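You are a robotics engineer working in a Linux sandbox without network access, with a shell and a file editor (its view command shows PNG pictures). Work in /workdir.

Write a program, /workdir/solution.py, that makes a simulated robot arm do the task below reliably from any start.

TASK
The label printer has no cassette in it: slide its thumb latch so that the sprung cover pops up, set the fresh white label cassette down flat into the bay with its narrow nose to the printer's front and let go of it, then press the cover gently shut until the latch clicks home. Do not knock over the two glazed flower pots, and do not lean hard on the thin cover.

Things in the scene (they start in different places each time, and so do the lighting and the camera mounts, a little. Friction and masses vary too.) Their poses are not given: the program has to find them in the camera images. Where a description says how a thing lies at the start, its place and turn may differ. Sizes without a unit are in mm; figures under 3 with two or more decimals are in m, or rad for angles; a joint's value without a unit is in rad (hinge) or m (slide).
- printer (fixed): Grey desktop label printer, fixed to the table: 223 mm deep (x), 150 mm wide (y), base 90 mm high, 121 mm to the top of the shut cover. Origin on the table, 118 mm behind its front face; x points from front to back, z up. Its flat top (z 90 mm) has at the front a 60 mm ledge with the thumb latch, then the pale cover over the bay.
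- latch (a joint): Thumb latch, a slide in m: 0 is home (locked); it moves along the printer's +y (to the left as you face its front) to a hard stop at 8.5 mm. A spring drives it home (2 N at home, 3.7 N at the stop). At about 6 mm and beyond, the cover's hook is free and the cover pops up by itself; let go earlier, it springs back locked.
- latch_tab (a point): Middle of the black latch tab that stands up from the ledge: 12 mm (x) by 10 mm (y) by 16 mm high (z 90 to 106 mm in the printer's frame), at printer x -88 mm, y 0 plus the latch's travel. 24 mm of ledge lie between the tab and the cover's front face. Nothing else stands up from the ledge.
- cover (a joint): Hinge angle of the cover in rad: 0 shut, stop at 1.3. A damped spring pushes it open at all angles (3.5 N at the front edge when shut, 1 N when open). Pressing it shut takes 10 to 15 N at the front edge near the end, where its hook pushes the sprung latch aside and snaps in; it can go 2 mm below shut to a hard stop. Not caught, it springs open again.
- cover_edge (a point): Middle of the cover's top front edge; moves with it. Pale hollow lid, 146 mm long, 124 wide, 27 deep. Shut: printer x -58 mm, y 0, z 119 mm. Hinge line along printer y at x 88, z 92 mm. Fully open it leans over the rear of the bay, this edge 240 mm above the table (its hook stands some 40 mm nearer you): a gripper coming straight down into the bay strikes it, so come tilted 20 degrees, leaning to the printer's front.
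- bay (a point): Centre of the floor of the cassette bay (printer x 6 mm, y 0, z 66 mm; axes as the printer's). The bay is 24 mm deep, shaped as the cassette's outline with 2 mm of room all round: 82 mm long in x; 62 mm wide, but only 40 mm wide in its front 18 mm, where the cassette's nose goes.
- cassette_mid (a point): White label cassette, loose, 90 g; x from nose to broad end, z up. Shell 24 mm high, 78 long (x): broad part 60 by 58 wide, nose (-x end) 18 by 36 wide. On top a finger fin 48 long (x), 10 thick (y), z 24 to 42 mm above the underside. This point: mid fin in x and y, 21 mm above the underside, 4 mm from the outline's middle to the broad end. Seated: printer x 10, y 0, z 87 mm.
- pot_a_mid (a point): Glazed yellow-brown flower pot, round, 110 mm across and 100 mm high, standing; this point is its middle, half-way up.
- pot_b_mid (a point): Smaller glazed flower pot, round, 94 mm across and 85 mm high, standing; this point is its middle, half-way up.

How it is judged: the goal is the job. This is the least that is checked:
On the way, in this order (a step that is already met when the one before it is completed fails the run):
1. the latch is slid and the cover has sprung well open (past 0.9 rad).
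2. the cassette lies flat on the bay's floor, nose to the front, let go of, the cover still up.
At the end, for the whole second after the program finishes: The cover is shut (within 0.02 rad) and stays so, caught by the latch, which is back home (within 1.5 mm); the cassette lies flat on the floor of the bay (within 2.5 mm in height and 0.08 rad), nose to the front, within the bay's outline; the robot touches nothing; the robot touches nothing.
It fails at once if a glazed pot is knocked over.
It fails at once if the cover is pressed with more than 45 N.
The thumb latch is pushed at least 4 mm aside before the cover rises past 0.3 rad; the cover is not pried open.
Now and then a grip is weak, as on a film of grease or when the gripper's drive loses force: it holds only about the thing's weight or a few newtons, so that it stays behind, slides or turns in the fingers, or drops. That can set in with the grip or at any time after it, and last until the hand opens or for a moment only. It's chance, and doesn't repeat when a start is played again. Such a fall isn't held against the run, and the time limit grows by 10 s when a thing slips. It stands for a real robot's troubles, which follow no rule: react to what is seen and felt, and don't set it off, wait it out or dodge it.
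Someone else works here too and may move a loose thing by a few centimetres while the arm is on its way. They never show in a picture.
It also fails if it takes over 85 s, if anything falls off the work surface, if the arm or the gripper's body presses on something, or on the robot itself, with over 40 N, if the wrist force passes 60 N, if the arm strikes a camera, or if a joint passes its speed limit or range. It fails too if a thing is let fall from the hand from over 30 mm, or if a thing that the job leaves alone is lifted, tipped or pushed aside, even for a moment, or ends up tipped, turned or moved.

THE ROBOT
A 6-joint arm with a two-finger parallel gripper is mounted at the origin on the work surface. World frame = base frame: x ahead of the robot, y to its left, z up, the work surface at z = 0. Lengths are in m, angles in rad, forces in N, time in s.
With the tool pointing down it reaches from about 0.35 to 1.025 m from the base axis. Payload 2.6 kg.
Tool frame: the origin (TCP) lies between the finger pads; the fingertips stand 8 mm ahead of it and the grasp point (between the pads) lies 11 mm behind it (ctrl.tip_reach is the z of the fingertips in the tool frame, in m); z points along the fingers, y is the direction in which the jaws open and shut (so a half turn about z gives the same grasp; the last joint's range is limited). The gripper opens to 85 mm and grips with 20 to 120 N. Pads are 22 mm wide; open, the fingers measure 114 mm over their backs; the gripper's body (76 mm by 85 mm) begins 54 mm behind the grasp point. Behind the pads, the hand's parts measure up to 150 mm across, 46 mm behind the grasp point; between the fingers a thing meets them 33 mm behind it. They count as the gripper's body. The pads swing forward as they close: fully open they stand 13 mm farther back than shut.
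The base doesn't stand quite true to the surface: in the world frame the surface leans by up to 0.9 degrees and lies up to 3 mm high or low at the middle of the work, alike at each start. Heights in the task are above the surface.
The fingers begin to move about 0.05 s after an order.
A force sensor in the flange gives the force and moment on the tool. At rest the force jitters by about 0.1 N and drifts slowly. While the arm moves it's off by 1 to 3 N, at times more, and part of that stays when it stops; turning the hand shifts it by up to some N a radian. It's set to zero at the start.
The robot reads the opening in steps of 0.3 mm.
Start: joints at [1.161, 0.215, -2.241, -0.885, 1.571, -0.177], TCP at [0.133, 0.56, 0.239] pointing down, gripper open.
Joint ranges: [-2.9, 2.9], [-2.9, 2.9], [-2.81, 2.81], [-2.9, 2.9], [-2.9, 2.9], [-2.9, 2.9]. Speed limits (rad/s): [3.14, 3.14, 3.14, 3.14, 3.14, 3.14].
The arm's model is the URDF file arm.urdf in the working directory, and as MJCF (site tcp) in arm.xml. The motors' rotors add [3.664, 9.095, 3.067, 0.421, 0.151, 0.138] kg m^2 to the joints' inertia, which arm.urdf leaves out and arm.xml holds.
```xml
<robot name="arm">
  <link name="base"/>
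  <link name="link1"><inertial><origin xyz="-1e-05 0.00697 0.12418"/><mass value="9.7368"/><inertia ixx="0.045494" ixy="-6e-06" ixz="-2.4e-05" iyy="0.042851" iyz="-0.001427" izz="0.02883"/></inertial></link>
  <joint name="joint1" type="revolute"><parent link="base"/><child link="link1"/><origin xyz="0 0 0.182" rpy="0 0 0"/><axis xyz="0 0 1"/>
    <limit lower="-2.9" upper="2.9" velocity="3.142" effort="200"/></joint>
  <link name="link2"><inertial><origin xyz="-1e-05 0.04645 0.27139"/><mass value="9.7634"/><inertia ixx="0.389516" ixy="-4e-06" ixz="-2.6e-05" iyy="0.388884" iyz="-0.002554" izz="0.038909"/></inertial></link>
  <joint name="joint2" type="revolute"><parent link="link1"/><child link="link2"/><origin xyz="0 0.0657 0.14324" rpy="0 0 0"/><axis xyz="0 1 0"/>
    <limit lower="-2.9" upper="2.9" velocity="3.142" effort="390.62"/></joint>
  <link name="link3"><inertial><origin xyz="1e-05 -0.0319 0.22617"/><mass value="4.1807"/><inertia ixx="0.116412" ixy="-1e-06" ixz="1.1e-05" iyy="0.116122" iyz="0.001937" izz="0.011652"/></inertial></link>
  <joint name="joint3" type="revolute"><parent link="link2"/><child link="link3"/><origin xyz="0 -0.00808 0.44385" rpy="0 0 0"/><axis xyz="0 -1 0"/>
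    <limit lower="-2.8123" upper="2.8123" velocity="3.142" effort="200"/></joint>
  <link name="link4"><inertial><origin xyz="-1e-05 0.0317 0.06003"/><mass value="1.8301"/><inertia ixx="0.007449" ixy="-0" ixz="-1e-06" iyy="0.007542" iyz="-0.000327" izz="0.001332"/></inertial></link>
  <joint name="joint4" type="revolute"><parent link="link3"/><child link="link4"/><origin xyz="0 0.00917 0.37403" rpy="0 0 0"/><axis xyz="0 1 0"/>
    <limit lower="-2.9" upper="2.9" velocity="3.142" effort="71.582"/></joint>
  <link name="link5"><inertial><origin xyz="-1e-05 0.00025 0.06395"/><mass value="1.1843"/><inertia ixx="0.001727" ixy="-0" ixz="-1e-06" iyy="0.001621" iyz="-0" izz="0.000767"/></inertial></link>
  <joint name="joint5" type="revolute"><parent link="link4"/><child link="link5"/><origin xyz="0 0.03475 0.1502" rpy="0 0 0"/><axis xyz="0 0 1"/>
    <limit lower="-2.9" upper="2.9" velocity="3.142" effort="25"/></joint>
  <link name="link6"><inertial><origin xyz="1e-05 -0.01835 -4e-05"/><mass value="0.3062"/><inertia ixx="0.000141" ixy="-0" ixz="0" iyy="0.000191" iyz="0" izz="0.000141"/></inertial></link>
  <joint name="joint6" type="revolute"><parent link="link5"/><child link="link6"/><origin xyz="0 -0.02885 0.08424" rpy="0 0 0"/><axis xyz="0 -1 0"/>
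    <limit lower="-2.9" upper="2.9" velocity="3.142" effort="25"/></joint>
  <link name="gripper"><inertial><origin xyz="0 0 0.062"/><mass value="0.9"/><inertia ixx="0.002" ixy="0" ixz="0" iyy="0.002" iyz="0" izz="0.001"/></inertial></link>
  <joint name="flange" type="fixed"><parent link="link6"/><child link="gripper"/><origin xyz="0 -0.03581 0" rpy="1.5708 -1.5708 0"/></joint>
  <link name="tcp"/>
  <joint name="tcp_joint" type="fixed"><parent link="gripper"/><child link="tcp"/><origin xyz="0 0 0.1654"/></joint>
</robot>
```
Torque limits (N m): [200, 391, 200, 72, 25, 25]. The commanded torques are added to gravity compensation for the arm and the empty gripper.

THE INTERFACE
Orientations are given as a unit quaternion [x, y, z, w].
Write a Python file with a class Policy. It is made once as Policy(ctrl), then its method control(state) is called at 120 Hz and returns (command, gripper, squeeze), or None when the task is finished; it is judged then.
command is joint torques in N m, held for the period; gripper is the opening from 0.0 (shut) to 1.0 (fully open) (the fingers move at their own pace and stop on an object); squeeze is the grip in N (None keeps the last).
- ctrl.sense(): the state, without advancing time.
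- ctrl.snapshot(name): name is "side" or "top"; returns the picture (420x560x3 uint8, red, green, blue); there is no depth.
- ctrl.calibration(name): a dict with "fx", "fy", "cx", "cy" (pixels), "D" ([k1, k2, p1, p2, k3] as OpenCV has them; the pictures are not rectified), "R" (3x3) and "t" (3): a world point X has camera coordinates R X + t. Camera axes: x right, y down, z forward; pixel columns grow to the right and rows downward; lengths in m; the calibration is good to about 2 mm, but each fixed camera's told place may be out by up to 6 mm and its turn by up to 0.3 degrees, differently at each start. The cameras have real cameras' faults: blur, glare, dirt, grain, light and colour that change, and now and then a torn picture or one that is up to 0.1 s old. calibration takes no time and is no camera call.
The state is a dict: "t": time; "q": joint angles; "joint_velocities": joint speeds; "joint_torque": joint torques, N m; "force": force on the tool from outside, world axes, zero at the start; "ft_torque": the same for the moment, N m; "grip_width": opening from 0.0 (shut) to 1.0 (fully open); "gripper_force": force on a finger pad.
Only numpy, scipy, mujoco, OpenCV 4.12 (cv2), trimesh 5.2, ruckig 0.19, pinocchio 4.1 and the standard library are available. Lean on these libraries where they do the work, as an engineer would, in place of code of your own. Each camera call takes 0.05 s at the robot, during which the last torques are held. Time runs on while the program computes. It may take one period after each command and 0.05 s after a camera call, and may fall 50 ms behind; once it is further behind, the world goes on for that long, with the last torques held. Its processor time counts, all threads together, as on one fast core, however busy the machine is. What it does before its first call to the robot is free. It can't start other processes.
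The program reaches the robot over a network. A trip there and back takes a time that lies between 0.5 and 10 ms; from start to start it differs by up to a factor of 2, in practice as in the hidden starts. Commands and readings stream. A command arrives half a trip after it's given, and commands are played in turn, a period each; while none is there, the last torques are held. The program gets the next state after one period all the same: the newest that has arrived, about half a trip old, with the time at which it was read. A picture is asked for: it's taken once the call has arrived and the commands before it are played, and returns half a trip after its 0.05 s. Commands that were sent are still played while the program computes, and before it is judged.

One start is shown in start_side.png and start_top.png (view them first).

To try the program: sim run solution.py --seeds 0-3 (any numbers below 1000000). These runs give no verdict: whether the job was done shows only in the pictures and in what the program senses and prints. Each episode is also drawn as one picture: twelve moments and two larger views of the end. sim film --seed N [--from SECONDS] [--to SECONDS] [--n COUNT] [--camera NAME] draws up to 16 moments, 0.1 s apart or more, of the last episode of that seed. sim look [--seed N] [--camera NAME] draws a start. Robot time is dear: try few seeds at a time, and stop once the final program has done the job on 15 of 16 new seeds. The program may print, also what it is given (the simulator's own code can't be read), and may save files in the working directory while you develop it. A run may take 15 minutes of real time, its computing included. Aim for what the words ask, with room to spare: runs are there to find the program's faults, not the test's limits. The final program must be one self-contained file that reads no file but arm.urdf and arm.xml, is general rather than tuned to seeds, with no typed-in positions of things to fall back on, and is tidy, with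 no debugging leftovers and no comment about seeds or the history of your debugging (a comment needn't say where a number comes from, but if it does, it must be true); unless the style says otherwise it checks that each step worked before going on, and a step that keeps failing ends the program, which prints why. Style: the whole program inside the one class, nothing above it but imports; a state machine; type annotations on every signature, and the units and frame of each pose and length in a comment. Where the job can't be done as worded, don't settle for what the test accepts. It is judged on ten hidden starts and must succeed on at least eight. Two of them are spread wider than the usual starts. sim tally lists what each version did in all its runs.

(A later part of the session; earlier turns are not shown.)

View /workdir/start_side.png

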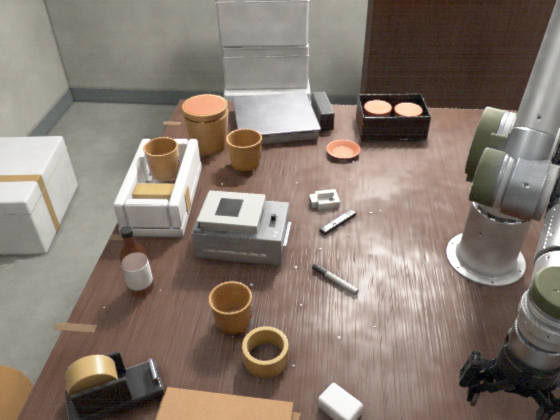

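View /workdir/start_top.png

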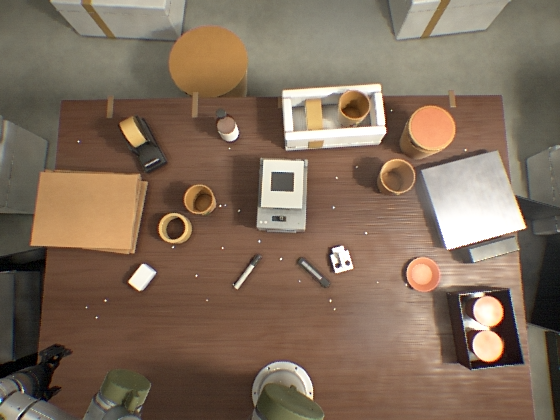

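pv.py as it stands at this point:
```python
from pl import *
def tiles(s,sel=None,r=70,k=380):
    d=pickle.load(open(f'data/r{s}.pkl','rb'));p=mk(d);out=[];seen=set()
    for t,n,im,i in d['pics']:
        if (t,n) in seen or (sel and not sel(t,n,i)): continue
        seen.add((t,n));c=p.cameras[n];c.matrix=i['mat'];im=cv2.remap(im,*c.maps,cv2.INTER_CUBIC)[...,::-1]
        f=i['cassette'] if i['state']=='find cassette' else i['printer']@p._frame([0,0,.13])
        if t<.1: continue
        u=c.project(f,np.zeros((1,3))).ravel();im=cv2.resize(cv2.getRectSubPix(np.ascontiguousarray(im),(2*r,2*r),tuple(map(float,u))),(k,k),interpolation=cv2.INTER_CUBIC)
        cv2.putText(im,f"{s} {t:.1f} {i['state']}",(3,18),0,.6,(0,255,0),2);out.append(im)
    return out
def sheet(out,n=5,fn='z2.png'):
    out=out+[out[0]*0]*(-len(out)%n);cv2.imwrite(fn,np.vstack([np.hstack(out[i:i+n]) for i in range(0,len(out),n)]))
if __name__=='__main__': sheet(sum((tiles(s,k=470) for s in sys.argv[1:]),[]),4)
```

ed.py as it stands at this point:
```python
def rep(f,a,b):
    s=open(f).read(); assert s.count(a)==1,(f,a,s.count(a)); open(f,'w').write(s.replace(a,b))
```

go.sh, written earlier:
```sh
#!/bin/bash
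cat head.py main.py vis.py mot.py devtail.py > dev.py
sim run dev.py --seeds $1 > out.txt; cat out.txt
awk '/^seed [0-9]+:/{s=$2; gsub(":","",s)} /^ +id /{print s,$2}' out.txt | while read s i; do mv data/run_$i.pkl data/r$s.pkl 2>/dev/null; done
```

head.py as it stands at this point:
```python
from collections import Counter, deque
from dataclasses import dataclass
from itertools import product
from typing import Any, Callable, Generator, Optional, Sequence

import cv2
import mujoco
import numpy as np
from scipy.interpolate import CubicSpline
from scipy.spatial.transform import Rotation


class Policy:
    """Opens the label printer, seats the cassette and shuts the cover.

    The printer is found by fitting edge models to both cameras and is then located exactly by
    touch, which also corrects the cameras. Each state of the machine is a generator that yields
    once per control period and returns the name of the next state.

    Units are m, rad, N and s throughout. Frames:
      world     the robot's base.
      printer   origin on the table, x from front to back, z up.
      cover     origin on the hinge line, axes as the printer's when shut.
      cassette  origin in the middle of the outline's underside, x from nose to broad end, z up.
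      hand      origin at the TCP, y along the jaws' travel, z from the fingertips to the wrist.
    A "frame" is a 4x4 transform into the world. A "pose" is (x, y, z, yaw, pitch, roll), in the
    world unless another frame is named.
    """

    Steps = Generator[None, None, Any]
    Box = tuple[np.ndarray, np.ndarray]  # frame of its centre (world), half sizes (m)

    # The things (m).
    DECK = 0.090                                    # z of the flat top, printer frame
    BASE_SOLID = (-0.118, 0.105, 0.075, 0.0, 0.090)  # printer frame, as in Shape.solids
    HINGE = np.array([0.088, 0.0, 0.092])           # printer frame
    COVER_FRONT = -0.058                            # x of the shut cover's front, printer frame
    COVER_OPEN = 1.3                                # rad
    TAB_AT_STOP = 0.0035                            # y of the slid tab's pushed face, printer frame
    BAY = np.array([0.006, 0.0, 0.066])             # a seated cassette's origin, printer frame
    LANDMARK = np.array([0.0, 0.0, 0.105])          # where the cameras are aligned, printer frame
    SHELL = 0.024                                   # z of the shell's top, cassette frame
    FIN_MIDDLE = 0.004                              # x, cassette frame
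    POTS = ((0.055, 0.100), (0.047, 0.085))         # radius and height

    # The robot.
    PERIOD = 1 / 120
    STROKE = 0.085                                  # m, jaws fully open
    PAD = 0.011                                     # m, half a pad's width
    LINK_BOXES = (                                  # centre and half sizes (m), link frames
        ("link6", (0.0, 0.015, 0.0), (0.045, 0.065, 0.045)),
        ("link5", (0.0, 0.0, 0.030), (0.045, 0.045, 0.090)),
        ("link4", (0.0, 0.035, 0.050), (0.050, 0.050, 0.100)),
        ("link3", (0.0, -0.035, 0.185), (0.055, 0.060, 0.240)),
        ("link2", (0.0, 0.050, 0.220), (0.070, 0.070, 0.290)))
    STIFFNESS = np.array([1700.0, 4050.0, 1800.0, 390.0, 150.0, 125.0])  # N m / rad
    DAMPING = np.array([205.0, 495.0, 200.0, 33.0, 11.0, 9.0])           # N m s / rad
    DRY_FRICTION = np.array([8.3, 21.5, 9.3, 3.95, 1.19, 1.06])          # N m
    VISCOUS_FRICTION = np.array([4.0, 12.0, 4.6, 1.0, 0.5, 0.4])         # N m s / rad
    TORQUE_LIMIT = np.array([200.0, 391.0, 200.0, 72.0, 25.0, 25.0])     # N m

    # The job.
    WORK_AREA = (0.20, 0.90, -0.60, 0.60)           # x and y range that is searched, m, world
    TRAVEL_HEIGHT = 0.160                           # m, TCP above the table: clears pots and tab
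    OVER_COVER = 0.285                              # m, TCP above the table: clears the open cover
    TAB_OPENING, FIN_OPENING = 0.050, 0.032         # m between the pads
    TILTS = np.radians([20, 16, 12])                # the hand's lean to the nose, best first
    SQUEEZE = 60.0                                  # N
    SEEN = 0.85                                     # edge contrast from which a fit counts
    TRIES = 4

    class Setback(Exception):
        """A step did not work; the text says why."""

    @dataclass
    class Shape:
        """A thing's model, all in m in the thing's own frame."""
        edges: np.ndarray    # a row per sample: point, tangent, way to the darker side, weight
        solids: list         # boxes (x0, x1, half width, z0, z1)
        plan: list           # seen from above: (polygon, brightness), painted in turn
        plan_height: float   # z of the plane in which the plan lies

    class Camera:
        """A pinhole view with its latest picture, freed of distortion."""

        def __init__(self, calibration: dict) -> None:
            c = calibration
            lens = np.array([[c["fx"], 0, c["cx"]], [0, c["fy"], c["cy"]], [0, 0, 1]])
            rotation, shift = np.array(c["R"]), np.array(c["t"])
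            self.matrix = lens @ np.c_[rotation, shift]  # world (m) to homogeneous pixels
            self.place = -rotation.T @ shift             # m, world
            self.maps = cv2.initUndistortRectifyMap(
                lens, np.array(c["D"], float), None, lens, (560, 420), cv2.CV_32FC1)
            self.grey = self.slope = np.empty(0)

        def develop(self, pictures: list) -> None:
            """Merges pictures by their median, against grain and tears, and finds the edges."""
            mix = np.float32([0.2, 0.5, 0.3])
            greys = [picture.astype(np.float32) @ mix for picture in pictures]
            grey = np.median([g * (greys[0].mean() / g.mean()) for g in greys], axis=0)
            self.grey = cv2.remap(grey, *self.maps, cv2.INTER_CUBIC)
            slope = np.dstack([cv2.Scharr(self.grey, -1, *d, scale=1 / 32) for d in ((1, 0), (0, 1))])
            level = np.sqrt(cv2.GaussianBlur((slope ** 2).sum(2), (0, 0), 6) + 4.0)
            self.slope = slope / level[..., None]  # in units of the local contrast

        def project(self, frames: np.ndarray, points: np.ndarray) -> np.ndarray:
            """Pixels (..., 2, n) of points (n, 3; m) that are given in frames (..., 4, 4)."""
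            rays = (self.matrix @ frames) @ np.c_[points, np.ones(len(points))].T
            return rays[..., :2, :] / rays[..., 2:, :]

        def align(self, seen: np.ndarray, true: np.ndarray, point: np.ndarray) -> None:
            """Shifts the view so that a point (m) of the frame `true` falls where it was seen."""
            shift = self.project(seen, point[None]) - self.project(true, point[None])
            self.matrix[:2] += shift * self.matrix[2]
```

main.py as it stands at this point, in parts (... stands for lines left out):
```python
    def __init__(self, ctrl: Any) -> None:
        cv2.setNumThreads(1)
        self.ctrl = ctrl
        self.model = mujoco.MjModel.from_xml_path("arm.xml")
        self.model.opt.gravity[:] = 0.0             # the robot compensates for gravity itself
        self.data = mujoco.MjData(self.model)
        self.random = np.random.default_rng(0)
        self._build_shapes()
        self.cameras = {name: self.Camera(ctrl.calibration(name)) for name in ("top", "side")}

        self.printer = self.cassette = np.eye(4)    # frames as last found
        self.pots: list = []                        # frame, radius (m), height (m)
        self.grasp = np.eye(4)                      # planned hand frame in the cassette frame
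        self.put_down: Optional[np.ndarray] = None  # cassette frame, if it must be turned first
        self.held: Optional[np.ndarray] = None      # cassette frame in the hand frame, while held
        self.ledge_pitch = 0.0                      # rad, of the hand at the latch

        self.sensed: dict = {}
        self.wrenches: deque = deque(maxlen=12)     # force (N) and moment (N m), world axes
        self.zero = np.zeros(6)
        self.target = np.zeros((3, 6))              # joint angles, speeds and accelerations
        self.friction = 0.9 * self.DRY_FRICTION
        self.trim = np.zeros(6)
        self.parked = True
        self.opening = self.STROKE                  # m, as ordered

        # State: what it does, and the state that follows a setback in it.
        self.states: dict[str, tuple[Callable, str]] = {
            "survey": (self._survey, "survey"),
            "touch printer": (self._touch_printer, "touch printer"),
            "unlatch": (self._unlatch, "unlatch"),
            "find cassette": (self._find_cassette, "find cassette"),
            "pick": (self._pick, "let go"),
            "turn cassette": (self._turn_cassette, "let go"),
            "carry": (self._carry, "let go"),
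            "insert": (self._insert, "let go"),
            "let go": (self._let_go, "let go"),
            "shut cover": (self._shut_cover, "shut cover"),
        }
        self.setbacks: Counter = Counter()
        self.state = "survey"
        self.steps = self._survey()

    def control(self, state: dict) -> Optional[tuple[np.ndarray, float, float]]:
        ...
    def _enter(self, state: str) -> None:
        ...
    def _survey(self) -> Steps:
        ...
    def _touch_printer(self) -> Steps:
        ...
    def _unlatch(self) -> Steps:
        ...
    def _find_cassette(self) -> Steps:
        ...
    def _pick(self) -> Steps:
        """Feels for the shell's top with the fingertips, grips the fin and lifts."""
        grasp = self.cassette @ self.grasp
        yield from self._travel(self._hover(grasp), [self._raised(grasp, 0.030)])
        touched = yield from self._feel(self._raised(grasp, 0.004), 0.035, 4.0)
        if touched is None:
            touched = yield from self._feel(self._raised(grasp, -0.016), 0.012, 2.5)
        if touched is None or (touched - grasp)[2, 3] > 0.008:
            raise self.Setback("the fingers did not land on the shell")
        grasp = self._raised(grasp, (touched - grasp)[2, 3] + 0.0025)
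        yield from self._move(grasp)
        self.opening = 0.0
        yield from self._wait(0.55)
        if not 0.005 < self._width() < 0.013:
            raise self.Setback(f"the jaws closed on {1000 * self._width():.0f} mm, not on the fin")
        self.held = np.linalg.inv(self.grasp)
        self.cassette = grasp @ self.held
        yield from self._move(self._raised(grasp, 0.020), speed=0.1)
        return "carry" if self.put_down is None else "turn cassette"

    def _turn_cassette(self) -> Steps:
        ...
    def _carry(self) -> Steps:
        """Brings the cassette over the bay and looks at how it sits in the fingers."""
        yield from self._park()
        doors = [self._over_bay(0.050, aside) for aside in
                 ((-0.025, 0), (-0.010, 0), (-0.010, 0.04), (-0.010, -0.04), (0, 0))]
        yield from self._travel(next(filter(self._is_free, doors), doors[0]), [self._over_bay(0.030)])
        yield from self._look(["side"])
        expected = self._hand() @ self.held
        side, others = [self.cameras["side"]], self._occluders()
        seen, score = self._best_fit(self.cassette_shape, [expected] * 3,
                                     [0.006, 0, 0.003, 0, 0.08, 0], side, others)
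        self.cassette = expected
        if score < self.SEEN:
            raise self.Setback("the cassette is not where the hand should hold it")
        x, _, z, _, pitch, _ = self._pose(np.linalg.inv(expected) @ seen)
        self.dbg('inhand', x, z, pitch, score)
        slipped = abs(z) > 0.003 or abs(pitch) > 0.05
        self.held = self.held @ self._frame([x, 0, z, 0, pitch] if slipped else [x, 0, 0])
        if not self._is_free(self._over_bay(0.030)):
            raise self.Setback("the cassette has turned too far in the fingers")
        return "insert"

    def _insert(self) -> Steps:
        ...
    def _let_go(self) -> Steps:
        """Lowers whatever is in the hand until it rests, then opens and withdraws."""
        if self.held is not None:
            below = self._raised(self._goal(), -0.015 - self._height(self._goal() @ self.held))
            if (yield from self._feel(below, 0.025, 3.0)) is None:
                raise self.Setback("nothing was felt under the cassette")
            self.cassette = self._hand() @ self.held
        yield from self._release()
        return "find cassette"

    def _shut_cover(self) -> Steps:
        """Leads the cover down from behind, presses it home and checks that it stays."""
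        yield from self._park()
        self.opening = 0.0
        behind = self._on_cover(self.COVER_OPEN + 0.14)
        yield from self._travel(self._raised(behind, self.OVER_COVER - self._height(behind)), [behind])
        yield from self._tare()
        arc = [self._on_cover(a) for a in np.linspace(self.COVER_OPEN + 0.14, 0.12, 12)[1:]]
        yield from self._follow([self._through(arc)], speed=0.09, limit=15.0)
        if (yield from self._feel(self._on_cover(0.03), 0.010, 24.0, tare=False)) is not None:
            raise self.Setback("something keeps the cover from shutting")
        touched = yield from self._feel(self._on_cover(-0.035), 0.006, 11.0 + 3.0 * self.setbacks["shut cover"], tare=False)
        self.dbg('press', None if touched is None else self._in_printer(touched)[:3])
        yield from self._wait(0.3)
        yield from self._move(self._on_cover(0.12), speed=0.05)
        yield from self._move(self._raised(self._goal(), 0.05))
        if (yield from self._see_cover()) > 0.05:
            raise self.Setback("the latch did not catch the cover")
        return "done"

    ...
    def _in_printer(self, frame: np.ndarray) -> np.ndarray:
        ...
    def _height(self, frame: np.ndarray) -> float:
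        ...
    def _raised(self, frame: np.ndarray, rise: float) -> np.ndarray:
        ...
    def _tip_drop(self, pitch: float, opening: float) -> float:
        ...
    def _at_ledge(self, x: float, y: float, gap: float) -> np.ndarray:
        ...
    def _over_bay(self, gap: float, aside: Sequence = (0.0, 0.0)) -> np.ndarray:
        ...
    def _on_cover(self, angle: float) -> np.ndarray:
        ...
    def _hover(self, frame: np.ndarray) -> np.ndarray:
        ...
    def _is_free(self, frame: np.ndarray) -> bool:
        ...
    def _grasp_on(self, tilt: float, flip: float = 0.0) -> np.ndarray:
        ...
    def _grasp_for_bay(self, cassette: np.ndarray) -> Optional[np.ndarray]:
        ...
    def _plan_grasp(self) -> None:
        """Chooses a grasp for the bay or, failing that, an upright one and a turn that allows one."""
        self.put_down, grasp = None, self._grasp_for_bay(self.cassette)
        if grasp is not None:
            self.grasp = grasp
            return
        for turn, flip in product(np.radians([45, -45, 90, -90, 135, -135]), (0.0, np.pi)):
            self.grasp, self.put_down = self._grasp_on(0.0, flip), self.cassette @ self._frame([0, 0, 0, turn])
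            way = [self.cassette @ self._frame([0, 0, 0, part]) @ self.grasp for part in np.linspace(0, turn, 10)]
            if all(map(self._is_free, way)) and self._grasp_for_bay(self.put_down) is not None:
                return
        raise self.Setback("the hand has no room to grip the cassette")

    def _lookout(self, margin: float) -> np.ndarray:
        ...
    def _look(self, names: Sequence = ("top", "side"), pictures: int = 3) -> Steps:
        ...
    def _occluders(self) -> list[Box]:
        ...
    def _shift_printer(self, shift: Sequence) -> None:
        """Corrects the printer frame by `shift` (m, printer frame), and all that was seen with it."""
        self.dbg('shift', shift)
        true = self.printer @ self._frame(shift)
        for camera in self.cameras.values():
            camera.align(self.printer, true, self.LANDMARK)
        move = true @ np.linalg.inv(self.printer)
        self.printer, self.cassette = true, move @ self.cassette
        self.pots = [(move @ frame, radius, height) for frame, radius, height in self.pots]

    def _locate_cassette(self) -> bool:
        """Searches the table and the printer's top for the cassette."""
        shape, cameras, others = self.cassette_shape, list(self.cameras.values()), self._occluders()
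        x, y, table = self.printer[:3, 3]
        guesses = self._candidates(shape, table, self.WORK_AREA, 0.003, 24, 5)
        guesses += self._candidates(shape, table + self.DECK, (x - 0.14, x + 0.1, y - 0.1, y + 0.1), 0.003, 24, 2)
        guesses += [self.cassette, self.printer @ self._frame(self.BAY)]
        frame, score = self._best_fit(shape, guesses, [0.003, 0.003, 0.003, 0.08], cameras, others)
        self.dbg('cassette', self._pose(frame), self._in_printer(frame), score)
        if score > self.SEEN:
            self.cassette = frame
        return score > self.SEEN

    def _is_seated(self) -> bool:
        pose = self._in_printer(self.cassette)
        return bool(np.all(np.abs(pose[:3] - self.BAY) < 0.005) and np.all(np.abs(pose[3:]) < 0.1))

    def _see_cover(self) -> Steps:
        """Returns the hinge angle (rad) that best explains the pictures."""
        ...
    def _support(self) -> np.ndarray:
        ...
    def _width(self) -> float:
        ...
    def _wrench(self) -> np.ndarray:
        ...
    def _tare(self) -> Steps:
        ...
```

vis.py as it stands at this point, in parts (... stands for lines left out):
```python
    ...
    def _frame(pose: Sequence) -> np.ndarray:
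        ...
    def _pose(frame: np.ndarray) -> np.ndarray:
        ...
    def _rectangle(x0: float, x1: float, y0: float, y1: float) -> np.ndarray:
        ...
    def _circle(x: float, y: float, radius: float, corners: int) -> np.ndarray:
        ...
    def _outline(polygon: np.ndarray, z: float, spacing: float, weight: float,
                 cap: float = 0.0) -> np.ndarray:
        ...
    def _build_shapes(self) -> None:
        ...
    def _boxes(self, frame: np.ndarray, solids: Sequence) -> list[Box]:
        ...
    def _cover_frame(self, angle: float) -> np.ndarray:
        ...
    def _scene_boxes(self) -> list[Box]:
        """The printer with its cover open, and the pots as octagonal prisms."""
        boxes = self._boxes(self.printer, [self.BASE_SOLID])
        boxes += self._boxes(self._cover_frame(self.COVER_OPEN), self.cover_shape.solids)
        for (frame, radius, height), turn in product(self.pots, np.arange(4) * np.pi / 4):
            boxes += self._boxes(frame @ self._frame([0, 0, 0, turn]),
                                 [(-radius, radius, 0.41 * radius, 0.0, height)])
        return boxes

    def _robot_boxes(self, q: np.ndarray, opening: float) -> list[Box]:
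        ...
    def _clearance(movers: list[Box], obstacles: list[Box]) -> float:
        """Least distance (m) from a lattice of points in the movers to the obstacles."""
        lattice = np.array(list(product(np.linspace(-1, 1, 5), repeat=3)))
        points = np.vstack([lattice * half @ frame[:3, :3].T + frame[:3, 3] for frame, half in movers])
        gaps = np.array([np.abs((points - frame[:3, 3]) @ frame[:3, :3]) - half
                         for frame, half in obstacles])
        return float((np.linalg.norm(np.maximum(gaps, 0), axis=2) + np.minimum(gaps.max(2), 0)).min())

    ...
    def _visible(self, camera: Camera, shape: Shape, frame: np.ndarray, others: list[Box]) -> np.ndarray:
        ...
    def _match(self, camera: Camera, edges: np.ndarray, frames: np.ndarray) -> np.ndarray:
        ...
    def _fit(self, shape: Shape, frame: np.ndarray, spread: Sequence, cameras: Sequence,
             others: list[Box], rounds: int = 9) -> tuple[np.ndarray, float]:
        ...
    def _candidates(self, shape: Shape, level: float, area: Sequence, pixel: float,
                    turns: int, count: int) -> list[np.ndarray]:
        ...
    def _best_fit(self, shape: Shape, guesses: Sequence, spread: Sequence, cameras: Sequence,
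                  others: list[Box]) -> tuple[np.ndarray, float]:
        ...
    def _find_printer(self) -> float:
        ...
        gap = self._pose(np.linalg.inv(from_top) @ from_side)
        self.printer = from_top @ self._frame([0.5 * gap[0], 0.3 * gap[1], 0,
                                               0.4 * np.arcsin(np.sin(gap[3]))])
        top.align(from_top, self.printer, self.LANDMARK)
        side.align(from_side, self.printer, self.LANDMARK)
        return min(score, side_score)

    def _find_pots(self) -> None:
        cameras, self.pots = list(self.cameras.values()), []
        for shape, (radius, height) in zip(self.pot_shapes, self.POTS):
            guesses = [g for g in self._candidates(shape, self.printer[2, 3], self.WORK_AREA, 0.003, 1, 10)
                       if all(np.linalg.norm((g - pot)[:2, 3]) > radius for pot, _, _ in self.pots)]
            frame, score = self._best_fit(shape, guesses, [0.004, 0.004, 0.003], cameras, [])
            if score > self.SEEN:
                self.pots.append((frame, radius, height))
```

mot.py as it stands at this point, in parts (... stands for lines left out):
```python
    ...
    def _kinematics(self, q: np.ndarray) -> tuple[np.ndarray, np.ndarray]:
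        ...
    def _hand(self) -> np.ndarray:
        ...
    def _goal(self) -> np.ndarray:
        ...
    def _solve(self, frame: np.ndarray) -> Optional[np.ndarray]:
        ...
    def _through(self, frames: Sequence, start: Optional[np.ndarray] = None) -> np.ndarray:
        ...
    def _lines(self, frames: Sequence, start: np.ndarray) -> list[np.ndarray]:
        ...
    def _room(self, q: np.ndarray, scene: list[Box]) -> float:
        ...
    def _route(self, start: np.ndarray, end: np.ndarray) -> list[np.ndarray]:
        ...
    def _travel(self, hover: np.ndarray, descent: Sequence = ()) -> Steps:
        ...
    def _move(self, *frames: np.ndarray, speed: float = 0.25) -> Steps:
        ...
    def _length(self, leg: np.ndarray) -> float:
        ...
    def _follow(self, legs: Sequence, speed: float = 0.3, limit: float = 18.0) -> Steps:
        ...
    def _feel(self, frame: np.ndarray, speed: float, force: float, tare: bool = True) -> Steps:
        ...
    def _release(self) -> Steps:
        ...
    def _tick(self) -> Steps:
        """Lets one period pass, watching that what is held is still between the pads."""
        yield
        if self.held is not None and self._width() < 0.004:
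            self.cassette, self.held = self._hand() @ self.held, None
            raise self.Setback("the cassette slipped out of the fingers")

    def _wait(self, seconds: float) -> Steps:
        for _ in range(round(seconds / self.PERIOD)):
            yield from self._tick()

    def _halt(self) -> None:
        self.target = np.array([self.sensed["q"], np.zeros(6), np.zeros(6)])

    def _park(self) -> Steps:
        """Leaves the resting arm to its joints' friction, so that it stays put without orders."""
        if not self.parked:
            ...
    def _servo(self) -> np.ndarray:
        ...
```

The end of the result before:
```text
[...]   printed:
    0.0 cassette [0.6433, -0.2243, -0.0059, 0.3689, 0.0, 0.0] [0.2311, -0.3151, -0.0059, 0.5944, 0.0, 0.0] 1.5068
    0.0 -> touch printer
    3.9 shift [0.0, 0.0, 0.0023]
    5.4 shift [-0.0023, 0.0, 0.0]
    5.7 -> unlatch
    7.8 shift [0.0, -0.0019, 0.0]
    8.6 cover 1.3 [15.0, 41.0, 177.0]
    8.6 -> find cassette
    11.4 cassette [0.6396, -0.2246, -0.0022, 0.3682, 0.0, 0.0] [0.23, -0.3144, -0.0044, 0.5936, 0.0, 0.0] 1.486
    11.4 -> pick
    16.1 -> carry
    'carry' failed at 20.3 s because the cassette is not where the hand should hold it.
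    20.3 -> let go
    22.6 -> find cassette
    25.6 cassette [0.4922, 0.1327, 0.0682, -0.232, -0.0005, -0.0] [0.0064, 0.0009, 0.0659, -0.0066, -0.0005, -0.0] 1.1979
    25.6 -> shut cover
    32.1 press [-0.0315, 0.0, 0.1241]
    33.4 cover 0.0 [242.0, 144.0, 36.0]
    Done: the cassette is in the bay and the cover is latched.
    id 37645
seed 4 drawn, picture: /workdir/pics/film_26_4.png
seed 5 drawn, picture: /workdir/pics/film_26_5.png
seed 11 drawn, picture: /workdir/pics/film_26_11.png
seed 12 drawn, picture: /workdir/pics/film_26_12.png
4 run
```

```bash
cd /workdir; cat > ih.py <<'E'
from pv import *
out=[]
for s in sys.argv[1:]:
    d=pickle.load(open(f'data/r{s}.pkl','rb'));p=mk(d)
    for t in sorted({x[0] for x in d['pics'] if x[3]['state']=='carry'}):
        P=[x for x in d['pics'] if x[0]==t and x[1]=='side'];i=P[0][3];c=p.cameras['side'];c.matrix=i['mat'];c.develop([x[2] for x in P])
        p.printer=i['printer'];p.pots=i['pots'];p.sensed=dict(q=i['q'],grip_width=i['w']/.085);e=p._hand()@i['held'];o=p._occluders();sh=p.cassette_shape
        for k in range(3):
            f,sc=p._best_fit(sh,[e]*3,[0.006,0,0.003,0,0.08,0],[c],o);print(s,t,(p._in_printer(f)-p._in_printer(e)).round(4),round(sc,2))
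        u=c.project(e,np.array([[0,0,.03]])).ravel().round();im=cv2.remap(P[0][2],*c.maps,cv2.INTER_CUBIC)[int(u[1])-30:int(u[1])+30,int(u[0])-30:int(u[0])+30,::-1]
        im=cv2.resize(im,None,fx=6,fy=6,interpolation=cv2.INTER_CUBIC);im2=im.copy()
        for w in c.project(e,sh.edges[p._visible(c,sh,e,o),:3]).T: cv2.circle(im2,tuple(((w-u+30.5)*6).astype(int).tolist()),1,(0,0,255),-1)
        out.append(np.vstack([im,im2]))
sheet(out,5)
E
python ih.py 3 4 5 11 12
```

View /workdir/z2.png

```text
3 17.7417 [ 0.0003  0.      0.0014 -0.      0.0071 -0.    ] 1.29
3 17.7417 [ 0.0003  0.      0.0014 -0.      0.0068 -0.    ] 1.29
3 17.7417 [ 0.0002  0.      0.0015 -0.      0.0107 -0.    ] 1.29
4 20.5333 [ 0.0005  0.      0.001   0.     -0.0038 -0.    ] 1.15
4 20.5333 [ 0.0005  0.      0.001   0.     -0.002  -0.    ] 1.15
4 20.5333 [ 0.0004  0.      0.0009 -0.      0.0001 -0.    ] 1.15
5 20.4583 [-0.0009  0.      0.002   0.     -0.0085 -0.    ] 0.96
5 20.4583 [-0.0009  0.      0.002   0.     -0.0072 -0.    ] 0.97
5 20.4583 [-0.0009  0.      0.0021  0.     -0.0072 -0.    ] 0.96
11 19.2333 [ 0.0021 -0.      0.0005  0.     -0.0344 -0.    ] 1.03
11 19.2333 [ 0.002  -0.      0.0006  0.     -0.034  -0.    ] 1.03
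11 19.2333 [ 0.0019 -0.      0.0006  0.     -0.0285 -0.    ] 1.03
12 20.3333 [ 0.0007  0.      0.0006 -0.      0.0169 -0.    ] 0.82
12 20.3333 [ 0.0008  0.      0.0006 -0.      0.0131 -0.    ] 0.82
12 20.3333 [ 0.0007  0.      0.0006 -0.      0.0155 -0.    ] 0.82
```

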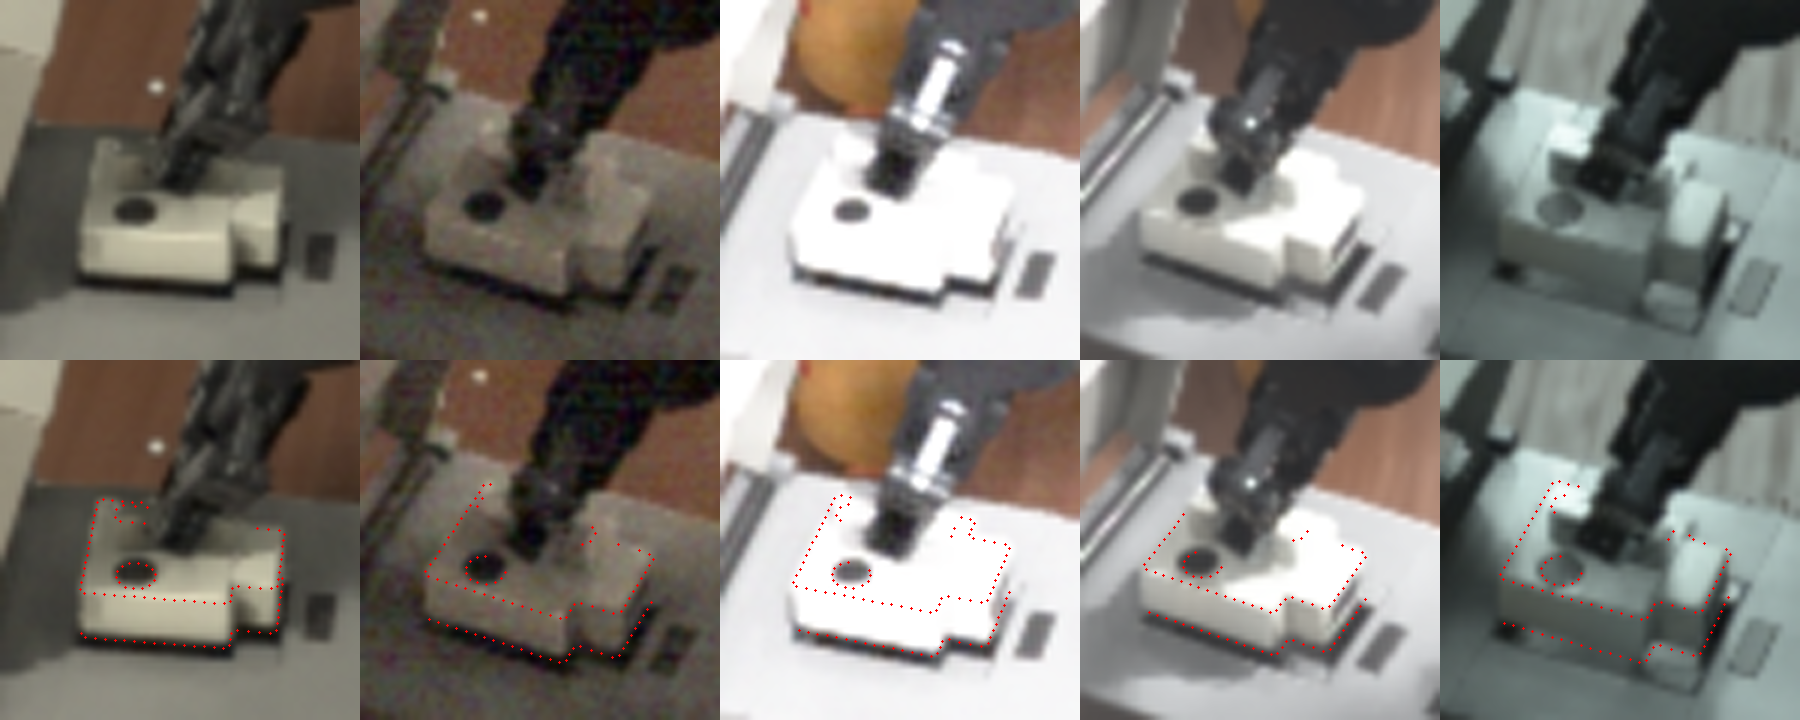

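```bash
cd /workdir; python - <<'E'
from ed import rep
rep('head.py','np.radians([20, 16, 12])        ','np.radians([20, 16, 12, 26, 32])')
rep('head.py','''    HINGE =''','''    TAB_SOLID = (-0.094, -0.082, 0.005, 0.090, 0.106)
    HINGE =''')
rep('main.py','''        self.pots: list = []                        # frame, radius (m), height (m)''','''        self.pots: dict[tuple, np.ndarray] = {}     # frames by radius and height (m)''')
rep('main.py','''[(move @ frame, radius, height) for frame, radius, height in self.pots]''','''{size: move @ frame for size, frame in self.pots.items()}''')
rep('vis.py','''        boxes = self._boxes(self.printer, [self.BASE_SOLID])''','''        boxes = self._boxes(self.printer, [self.BASE_SOLID, self.TAB_SOLID])''')
rep('vis.py','for (frame, radius, height), turn in product(self.pots, ','for ((radius, height), frame), turn in product(self.pots.items(), ')
s=open('vis.py').read();i=s.index('    def _find_pots')
open('vis.py','w').write(s[:i]+'''    def _find_pots(self) -> None:
        """Fits the pots' rims; a pot that is not seen is taken to be where it was last."""
        cameras = list(self.cameras.values())
        arm = self._robot_boxes(self.sensed["q"], self._width())
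        for shape, size in zip(self.pot_shapes, self.POTS):
            taken = [frame for other, frame in self.pots.items() if other != size]
            guesses = [g for g in self._candidates(shape, self.printer[2, 3], self.WORK_AREA, 0.003, 1, 10)
                       if all(np.linalg.norm((g - pot)[:2, 3]) > size[0] for pot in taken)]
            frame, score = self._best_fit(shape, guesses, [0.004, 0.004, 0.003], cameras, arm)
            if score > (1.5 if size in self.pots else 1.0) * self.SEEN:
                self.pots[size] = frame

''')
rep('vis.py','''        """Least distance (m) from a lattice of points in the movers to the obstacles."""
        lattice = np.array(list(product(np.linspace(-1, 1, 5), repeat=3)))
        points = np.vstack([lattice * half @ frame[:3, :3].T + frame[:3, 3] for frame, half in movers])
        gaps = np.array([np.abs((points - frame[:3, 3]) @ frame[:3, :3]) - half
                         for frame, half in obstacles])
        return float((np.linalg.norm(np.maximum(gaps, 0), axis=2) + np.minimum(gaps.max(2), 0)).min())
''','''        """Least distance (m) from a lattice of points in either set of boxes to the other set."""
        lattice, least = np.mgrid[-1:1:4j, -1:1:4j, -1:1:4j].reshape(3, -1), np.inf
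        for some, others in ((movers, obstacles), (obstacles, movers)):
            points = np.hstack([frame[:3, :3] * half @ lattice + frame[:3, 3:] for frame, half in some])
            gaps = np.array([np.abs(frame[:3, :3].T @ (points - frame[:3, 3:])) - half[:, None]
                             for frame, half in others])
            distances = np.linalg.norm(np.maximum(gaps, 0), axis=1) + np.minimum(gaps.max(1), 0)
            least = min(least, distances.min())
        return float(least)
''')
rep('main.py','''        self.held = np.linalg.inv(self.grasp)
''','''        if self.sensed["gripper_force"] < 0.25 * self.SQUEEZE:
            raise self.Setback("the grip is too weak to lift with")
        self.held = np.linalg.inv(self.grasp)
''')
s=open('main.py').read();i=s.index('        expected = self._hand() @ self.held');j=s.index('        if not self._is_free(self._over_bay(0.030))')
open('main.py','w').write(s[:i]+'''        self._see_held()
'''+s[j:])
rep('main.py','''    def _is_seated(''','''    def _see_held(self) -> None:
        """Corrects `held` for what the pads leave free: sliding and turning in their plane."""
        expected = self._hand() @ self.held
        shape, side, others = self.cassette_shape, [self.cameras["side"]], self._occluders()
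        seen, score = self._fit(shape, expected, [0.0015, 0, 0.001, 0, 0.01], side, others)
        guesses = [expected @ self._frame([x, 0, -0.003, 0, pitch])
                   for x, pitch in product(np.linspace(-0.024, 0.024, 5), (-0.2, 0, 0.2))]
        shifted, shifted_score = self._best_fit(shape, guesses, [0.005, 0, 0.004, 0, 0.08], side, others)
        self.dbg('inhand', self._in_printer(seen) - self._in_printer(expected), score, self._in_printer(shifted) - self._in_printer(expected), shifted_score)
        if shifted_score > max(score + self.BETTER, 0.8 * self.SEEN):
            self.held = self.held @ np.linalg.inv(expected) @ shifted
        elif score > 0.8 * self.SEEN:
            self.held = self.held @ self._frame([(np.linalg.inv(expected) @ seen)[0, 3], 0, 0])
        self.cassette = self._hand() @ self.held

    def _is_seated(''')
rep('head.py','''    TRIES = 4''','''    BETTER = 0.15                                   # gain in contrast that favours a freer fit
    TRIES = 4''')
rep('main.py','''        self.dbg('cassette', self._pose(frame), self._in_printer(frame), score)
''','''        guesses = [frame @ self._frame([0, 0, 0, turn, pitch, roll]) for turn, (pitch, roll) in product(
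            (0, np.pi), ((0, 0), (0.25, 0), (-0.25, 0), (0, 0.3), (0, -0.3)))]
        leaning, leaning_score = self._best_fit(
            shape, guesses, [0.004, 0.004, 0.005, 0.06, 0.12, 0.12], cameras, others)
        self.dbg('cassette', self._in_printer(frame), score, self._in_printer(leaning), leaning_score)
        if leaning_score > score + self.BETTER:
            frame, score = leaning, leaning_score
''')
rep('main.py','''"""Searches the table and the printer's top for the cassette."""''','''"""Searches the table and the printer's top for the cassette, lying level or leaning."""''')
rep('main.py','''guesses += [self.cassette, self.printer @ self._frame(self.BAY)]''','''guesses += [self._frame(self._pose(self.cassette)[:4]), self.printer @ self._frame(self.BAY)]''')
rep('main.py','''            below = self._raised(self._goal(), -0.015 - self._height(self._goal() @ self.held))
''','''            x, y, z = self._in_printer(self._goal() @ self.held)[:3]
            floor = self.BAY[2] if abs(x) < 0.11 and abs(y) < 0.07 else 0.0
            below = self._raised(self._goal(), floor - 0.015 - z)
''')
rep('main.py','''            self.grasp, self.put_down = self._grasp_on(0.0, flip), self.cassette @ self._frame([0, 0, 0, turn])
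''','''            self.grasp = self._grasp_on(0.0, flip)
            self.put_down = self._frame(self._pose(self.cassette)[:4] + [0, 0, 0, turn])
''')
rep('main.py','if (yield from self._see_cover()) > 0.05','if (yield from self._see_cover()) > 0.1')
rep('mot.py','''            raise self.Setback("the cassette slipped''','''            yield from self._brake(0.15)
            raise self.Setback("the cassette slipped''')
rep('mot.py','''    def _halt(self)''','''    def _brake(self, seconds: float) -> Steps:
        self.target[2] = -self.target[1] / seconds
        for _ in range(round(seconds / self.PERIOD)):
            self.target[:2] += self.target[1:] * self.PERIOD
            yield

    def _halt(self)''')
E
cp devtail.py devtail0.py; cat > inj.py <<'E'
_Dev=Policy
class Policy(_Dev):
    def __init__(s,c):
        super().__init__(c); s.mode=MODES.get(int(abs(s.cal['top']['t'][1])*1e7)%100000); s.once=True
    def _see_held(s):
        super()._see_held()
        if s.once and s.mode and s.mode[0] in('off','rim'): s.held=s.held@s._frame([-s.mode[1],-s.mode[2],0,-s.mode[3]])
        if s.mode and s.mode[0]=='off': s.once=False
    def _insert(s):
        if s.once and s.mode and s.mode[0]=='rim':
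            s.once=False; yield from s._move(s._over_bay(.028)); return 'let go'
        return (yield from super()._insert())
    def _grasp_for_bay(s,c):
        if s.once and s.mode and s.mode[0]=='turn': s.once=False; return None
        return super()._grasp_for_bay(c)
E
(cat devtail0.py; echo "MODES={59586:('off',.004,0,0),68966:('rim',.010,0,0),57501:('rim',-.008,.007,.1),13868:('turn',)}"; cat inj.py) > devtail.py; cat head.py main.py vis.py mot.py devtail.py > dev.py; OMP_NUM_THREADS=1 python dry.py; ./go.sh 3,4,5,11
```

```text
0 0.0 -20.0 False [-0.07 -0.11] [-0.01 -0.15] [(2.2, 0.01), (0.4, 0.0), (2.6, 0.01), (1.2, 0.01), (4.2, 0.04), (1.5, 0.02), (1.9, 0.02)]
1 0.0 -20.0 False [-0.07 -0.11] [-0.04 -0.14] [(2.5, 0.01), (0.4, 0.0), (1.3, 0.01), (1.3, 0.01), (1.8, 0.01), (1.3, 0.01), (1.9, 0.03)]
2 0.0 -20.0 False [-0.07 -0.11] [-0.05 -0.13] [(2.9, 0.01), (0.4, 0.0), (1.2, 0.01), (1.2, 0.01), (1.6, 0.01), (1.0, 0.01), (2.0, 0.03)]
3 0.0 -20.0 False [-0.07 -0.11] [-0.07 -0.13] [(2.4, 0.01), (0.4, 0.0), (1.3, 0.01), (1.3, 0.01), (1.8, 0.01), (1.1, 0.01), (2.0, 0.03)]
4 0.0 -20.0 False [-0.1  -0.02] [ 0.06 -0.19] [(2.1, 0.01), (0.4, 0.0), (2.0, 0.01), (1.1, 0.01), (3.5, 0.2), (1.7, 0.03), (1.6, 0.01)]
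5 0.0 -20.0 False [-0.13  0.07] [-0.04 -0.14] [(2.3, 0.01), (0.4, 0.0), (1.9, 0.01), (1.2, 0.01), (3.8, 0.08), (1.3, 0.01), (1.9, 0.03)]
6 0.0 -20.0 False [-0.09  0.02] [-0.06 -0.13] [(2.5, 0.01), (0.4, 0.0), (1.3, 0.01), (1.1, 0.01), (2.3, 0.02), (1.0, 0.01), (2.0, 0.03)]
7 0.0 -20.0 False [-0.08 -0.1 ] [ 0.07 -0.19] [(1.9, 0.01), (0.4, 0.0), (1.9, 0.01), (1.2, 0.01), (2.4, 0.03), (1.7, 0.02), (1.6, 0.02)]
8 0.0 -20.0 False [-0.13  0.08] [-0.08 -0.12] [(2.3, 0.01), (0.4, 0.0), (1.1, 0.01), (1.2, 0.01), (2.1, 0.02), (1.0, 0.01), (2.0, 0.03)]
9 0.0 -20.0 False [-0.14  0.06] [-0.03 -0.12] [(2.6, 0.02), (0.4, 0.0), (1.5, 0.01), (1.2, 0.01), (1.9, 0.01), (1.3, 0.01), (1.9, 0.03)]
10 0.0 -20.0 False [-0.08 -0.1 ] [-0.06 -0.13] [(2.8, 0.01), (0.4, 0.0), (1.1, 0.01), (1.4, 0.01), (1.9, 0.02), (1.0, 0.01), (2.0, 0.03)]
11 0.0 0.0 True [-0.13  0.07] [-0.01 -0.15] [(2.3, 0.01), (0.4, 0.0), (1.4, 0.01), (1.2, 0.01), (2.1, 0.01), (1.0, 0.01), (1.9, 0.02)]
12 0.0 -20.0 False [-0.05 -0.12] [ 0.07 -0.19] [(1.9, 0.01), (0.5, 0.0), (2.3, 0.05), (1.2, 0.01), (3.6, 0.2), (1.7, 0.03), (1.6, 0.01)]
13 0.0 -20.0 False [-0.09 -0.03] [-0.02 -0.15] [(2.2, 0.01), (0.4, 0.0), (1.7, 0.01), (1.1, 0.01), (2.9, 0.02), (1.3, 0.01), (1.9, 0.02)]
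14 0.0 -20.0 False [-0.14  0.05] [-0.08 -0.12] [(2.4, 0.01), (0.4, 0.0), (1.5, 0.01), (1.2, 0.01), (2.3, 0.02), (1.0, 0.01), (2.0, 0.03)]
15 0.0 -20.0 False [-0.12  0.1 ] [-0.03 -0.15] [(2.4, 0.01), (0.4, 0.0), (1.3, 0.01), (1.2, 0.01), (2.4, 0.02), (1.3, 0.02), (1.9, 0.02)]
seed 3: ran (34.93 s, 0.88 s of it while the program computed)
  peaks (forces smoothed over 0.04 s; joint_speed as a share of its limit): {'wrist_N': 16.72, 'joint_speed': 0.62}; upsets: ['cassette was moved 25 mm at 2.7 s']
  printed:
    0.0 cassette [-0.1069, -0.2687, 0.0004, -1.0274, 0.0, 0.0] 1.6514 [-0.107, -0.2697, 0.0, -1.0227, -0.0344, -0.0265] 1.6702
    0.0 -> touch printer
    4.6 shift [0.0, 0.0, 0.0004]
    6.1 shift [-0.0012, 0.0, 0.0]
    6.4 -> unlatch
    8.8 shift [0.0, 0.0031, 0.0]
    9.6 cover 1.3 [-3.0, 94.0, 313.0]
    9.6 -> find cassette
    11.4 cassette [-0.1186, -0.2468, -0.0004, -1.0263, 0.0, 0.0] 1.6592 [-0.1184, -0.2475, -0.0006, -1.0171, -0.036, -0.0115] 1.6734
    11.4 -> pick
    16.4 -> carry
    18.5 inhand [0.0004, 0.0, 0.0014, -0.0, 0.0026, -0.0] 1.2936 [0.0004, 0.0, 0.0014, -0.0, 0.0056, -0.0] 1.2895
    18.5 -> insert
    19.4 insert [0.0001, 0.0002, 0.0228] [0.0363, 0.0378]
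    20.2 insert [-0.0013, -0.0022, 0.0225] [0.0619, 0.0305]
    21.0 insert [-0.0033, -0.0032, 0.0218] [0.0215, -0.017]
    23.1 insert [-0.0053, -0.0014, -0.0011] [0.0172, 0.0111]
    23.7 -> find cassette
    25.1 cassette [0.0047, -0.0018, 0.0664, -0.0047, 0.0, 0.0] 1.5432 [0.005, -0.0016, 0.0661, -0.0034, -0.0146, 0.0075] 1.5818
    25.1 -> shut cover
    31.9 press [-0.0313, 0.0003, 0.1243]
    33.2 cover 0.025 [257.0, 176.0, 39.0]
    Done: the cassette is in the bay and the cover is latched.
    id 59586
seed 4: ran (30.38 s, 3.01 s of it while the program computed)
  peaks (forces smoothed over 0.04 s; joint_speed as a share of its limit): {'wrist_N': 9.62, 'joint_speed': 0.61}
  printed:
    0.0 cassette [0.1255, -0.4288, -0.0051, -1.9115, 0.0, 0.0] 1.4986 [0.1256, -0.4296, -0.0053, -1.9236, -0.0316, 0.0108] 1.5073
    0.0 -> touch printer
    4.3 shift [0.0, 0.0, 0.0013]
    6.0 shift [0.0019, 0.0, 0.0]
    6.3 -> unlatch
    8.5 shift [0.0, -0.0005, 0.0]
    9.3 cover 1.3 [19.0, 59.0, 107.0]
    9.3 -> find cassette
    11.7 cassette [0.1255, -0.4282, -0.0042, -1.9134, 0.0, 0.0] 1.5092 [0.1256, -0.4291, -0.0044, -1.9259, -0.0336, 0.0123] 1.5198
    11.7 -> pick
    16.4 -> carry
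    20.5 inhand [0.0006, 0.0, 0.001, 0.0, -0.0102, -0.0] 1.1277 [0.0007, 0.0, 0.0009, 0.0, -0.0124, -0.0] 1.1279
    20.5 -> insert
    20.9 -> let go
    22.0 -> find cassette
    23.3 cassette [0.0097, -0.0008, 0.0843, 0.0142, 0.0, 0.0] 1.0718 [0.0175, -0.0011, 0.0795, -0.0081, -0.351, -0.0302] 1.3958
    23.3 -> pick
    'pick' failed at 23.9 s because no clear way was found.
    23.9 -> let go
    24.5 -> find cassette
    24.9 cassette [0.0096, -0.0007, 0.0843, 0.0147, 0.0, 0.0] 1.0785 [0.0173, -0.0009, 0.0794, -0.0108, -0.3389, -0.0224] 1.3939
    24.9 -> pick
    'pick' failed at 25.5 s because no clear way was found.
    25.5 -> let go
    26.1 -> find cassette
    26.5 cassette [0.0098, -0.0008, 0.0842, 0.0159, 0.0, 0.0] 1.0785 [0.0156, 0.0024, 0.0771, -0.0139, -0.2471, 0.1027] 1.3684
    26.5 -> pick
    'pick' failed at 27.1 s because no clear way was found.
    27.1 -> let go
    27.8 -> find cassette
    28.1 cassette [0.0097, -0.0007, 0.0842, 0.0135, 0.0, 0.0] 1.0709 [0.0165, -0.0005, 0.0793, -0.0193, -0.3087, -0.0111] 1.3845
    28.1 -> pick
    Giving up: 'pick' failed 4 times, last because no clear way was found.
    id 68966
seed 5: ran (43.37 s, 1.12 s of it while the program computed)
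  peaks (forces smoothed over 0.04 s; joint_speed as a share of its limit): {'wrist_N': 15.36, 'joint_speed': 0.65}
  printed:
    0.0 cassette [-0.0851, 0.2479, 0.0051, -1.9658, 0.0, 0.0] 1.5323 [-0.0852, 0.2486, 0.0054, -1.9623, 0.0278, -0.0207] 1.5311
    0.0 -> touch printer
    4.5 shift [0.0, 0.0, 0.0006]
    6.1 shift [-0.0001, 0.0, 0.0]
    6.4 -> unlatch
    8.6 shift [0.0, -0.0011, 0.0]
    9.3 cover 1.3 [-11.0, 84.0, 188.0]
    9.3 -> find cassette
    11.6 cassette [-0.085, 0.2477, 0.0044, -1.9652, 0.0, 0.0] 1.5488 [-0.085, 0.248, 0.0046, -1.9636, 0.0118, -0.0071] 1.5506
    11.6 -> pick
    16.4 -> carry
    20.5 inhand [-0.0008, 0.0, 0.002, 0.0, -0.0118, -0.0] 0.9597 [-0.0009, 0.0, 0.002, 0.0, -0.0078, -0.0] 0.9603
    20.5 -> insert
    21.0 -> let go
    22.1 -> find cassette
    23.4 cassette [-0.0024, 0.0054, 0.0905, 0.0908, 0.0, 0.0] 1.3299 [-0.0027, 0.0057, 0.0906, 0.0905, 0.0191, 0.0176] 1.3495
    23.4 -> pick
    28.2 -> carry
    29.0 inhand [0.0003, 0.0, 0.0015, -0.0, 0.0021, -0.0] 0.9755 [0.0004, 0.0, 0.0015, 0.0, -0.0014, -0.0] 0.9706
    29.0 -> insert
    31.3 insert [0.0001, -0.0001, -0.0011] [0.0302, 0.0082]
    31.9 -> find cassette
    33.6 cassette [0.0061, 0.0008, 0.0669, -0.0175, 0.0, 0.0] 1.1882 [0.006, 0.0014, 0.0665, -0.0052, 0.0022, 0.039] 1.2458
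    33.6 -> shut cover
    40.4 press [-0.0314, -0.0, 0.1242]
    41.6 cover 0.025 [185.0, 170.0, 62.0]
    Done: the cassette is in the bay and the cover is latched.
    id 57501
seed 11: ran (41.73 s, 1.07 s of it while the program computed)
  peaks (forces smoothed over 0.04 s; joint_speed as a share of its limit): {'wrist_N': 17.16, 'joint_speed': 0.65}
  printed:
    0.0 cassette [-0.0879, 0.318, 0.0047, -1.0645, 0.0, 0.0] 1.6695 [-0.0882, 0.318, 0.0046, -1.0662, 0.0064, -0.0139] 1.6784
    0.0 -> touch printer
    4.5 shift [0.0, 0.0, 0.0006]
    6.1 shift [-0.0008, 0.0, 0.0]
    6.4 -> unlatch
    8.8 shift [0.0, 0.0027, 0.0]
    9.5 cover 1.3 [11.0, 59.0, 117.0]
    9.5 -> find cassette
    11.3 cassette [-0.088, 0.3177, 0.0059, -1.0657, 0.0, 0.0] 1.6426 [-0.0883, 0.3178, 0.0059, -1.0659, 0.0092, -0.0121] 1.6498
    11.3 -> pick
    16.1 -> turn cassette
    16.9 -> let go
    18.7 -> find cassette
    20.2 cassette [-0.0871, 0.3177, 0.005, -0.2734, 0.0, 0.0] 1.6477 [-0.087, 0.3176, 0.005, -0.273, -0.0071, 0.003] 1.6483
    20.2 -> pick
    25.0 -> carry
    27.4 inhand [0.0009, 0.0, 0.0008, -0.0, 0.0003, -0.0] 1.1343 [0.001, 0.0, 0.0008, 0.0, -0.0011, -0.0] 1.134
    27.4 -> insert
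    29.7 insert [0.0001, -0.0002, -0.0018] [0.0227, 0.0151]
    30.4 -> find cassette
    32.0 cassette [0.0062, 0.0012, 0.0664, -0.0054, 0.0, 0.0] 1.4124 [0.0055, 0.0018, 0.0663, -0.0072, 0.0337, 0.0251] 1.4637
    32.0 -> shut cover
    38.8 press [-0.0314, 0.0, 0.1241]
    40.0 cover 0.0 [194.0, 111.0, 41.0]
    Done: the cassette is in the bay and the cover is latched.
    id 13868
seed 3 drawn, picture: /workdir/pics/film_30_3.png
seed 4 drawn, picture: /workdir/pics/film_30_4.png
seed 5 drawn, picture: /workdir/pics/film_30_5.png
seed 11 drawn, picture: /workdir/pics/film_30_11.png
4 run
```

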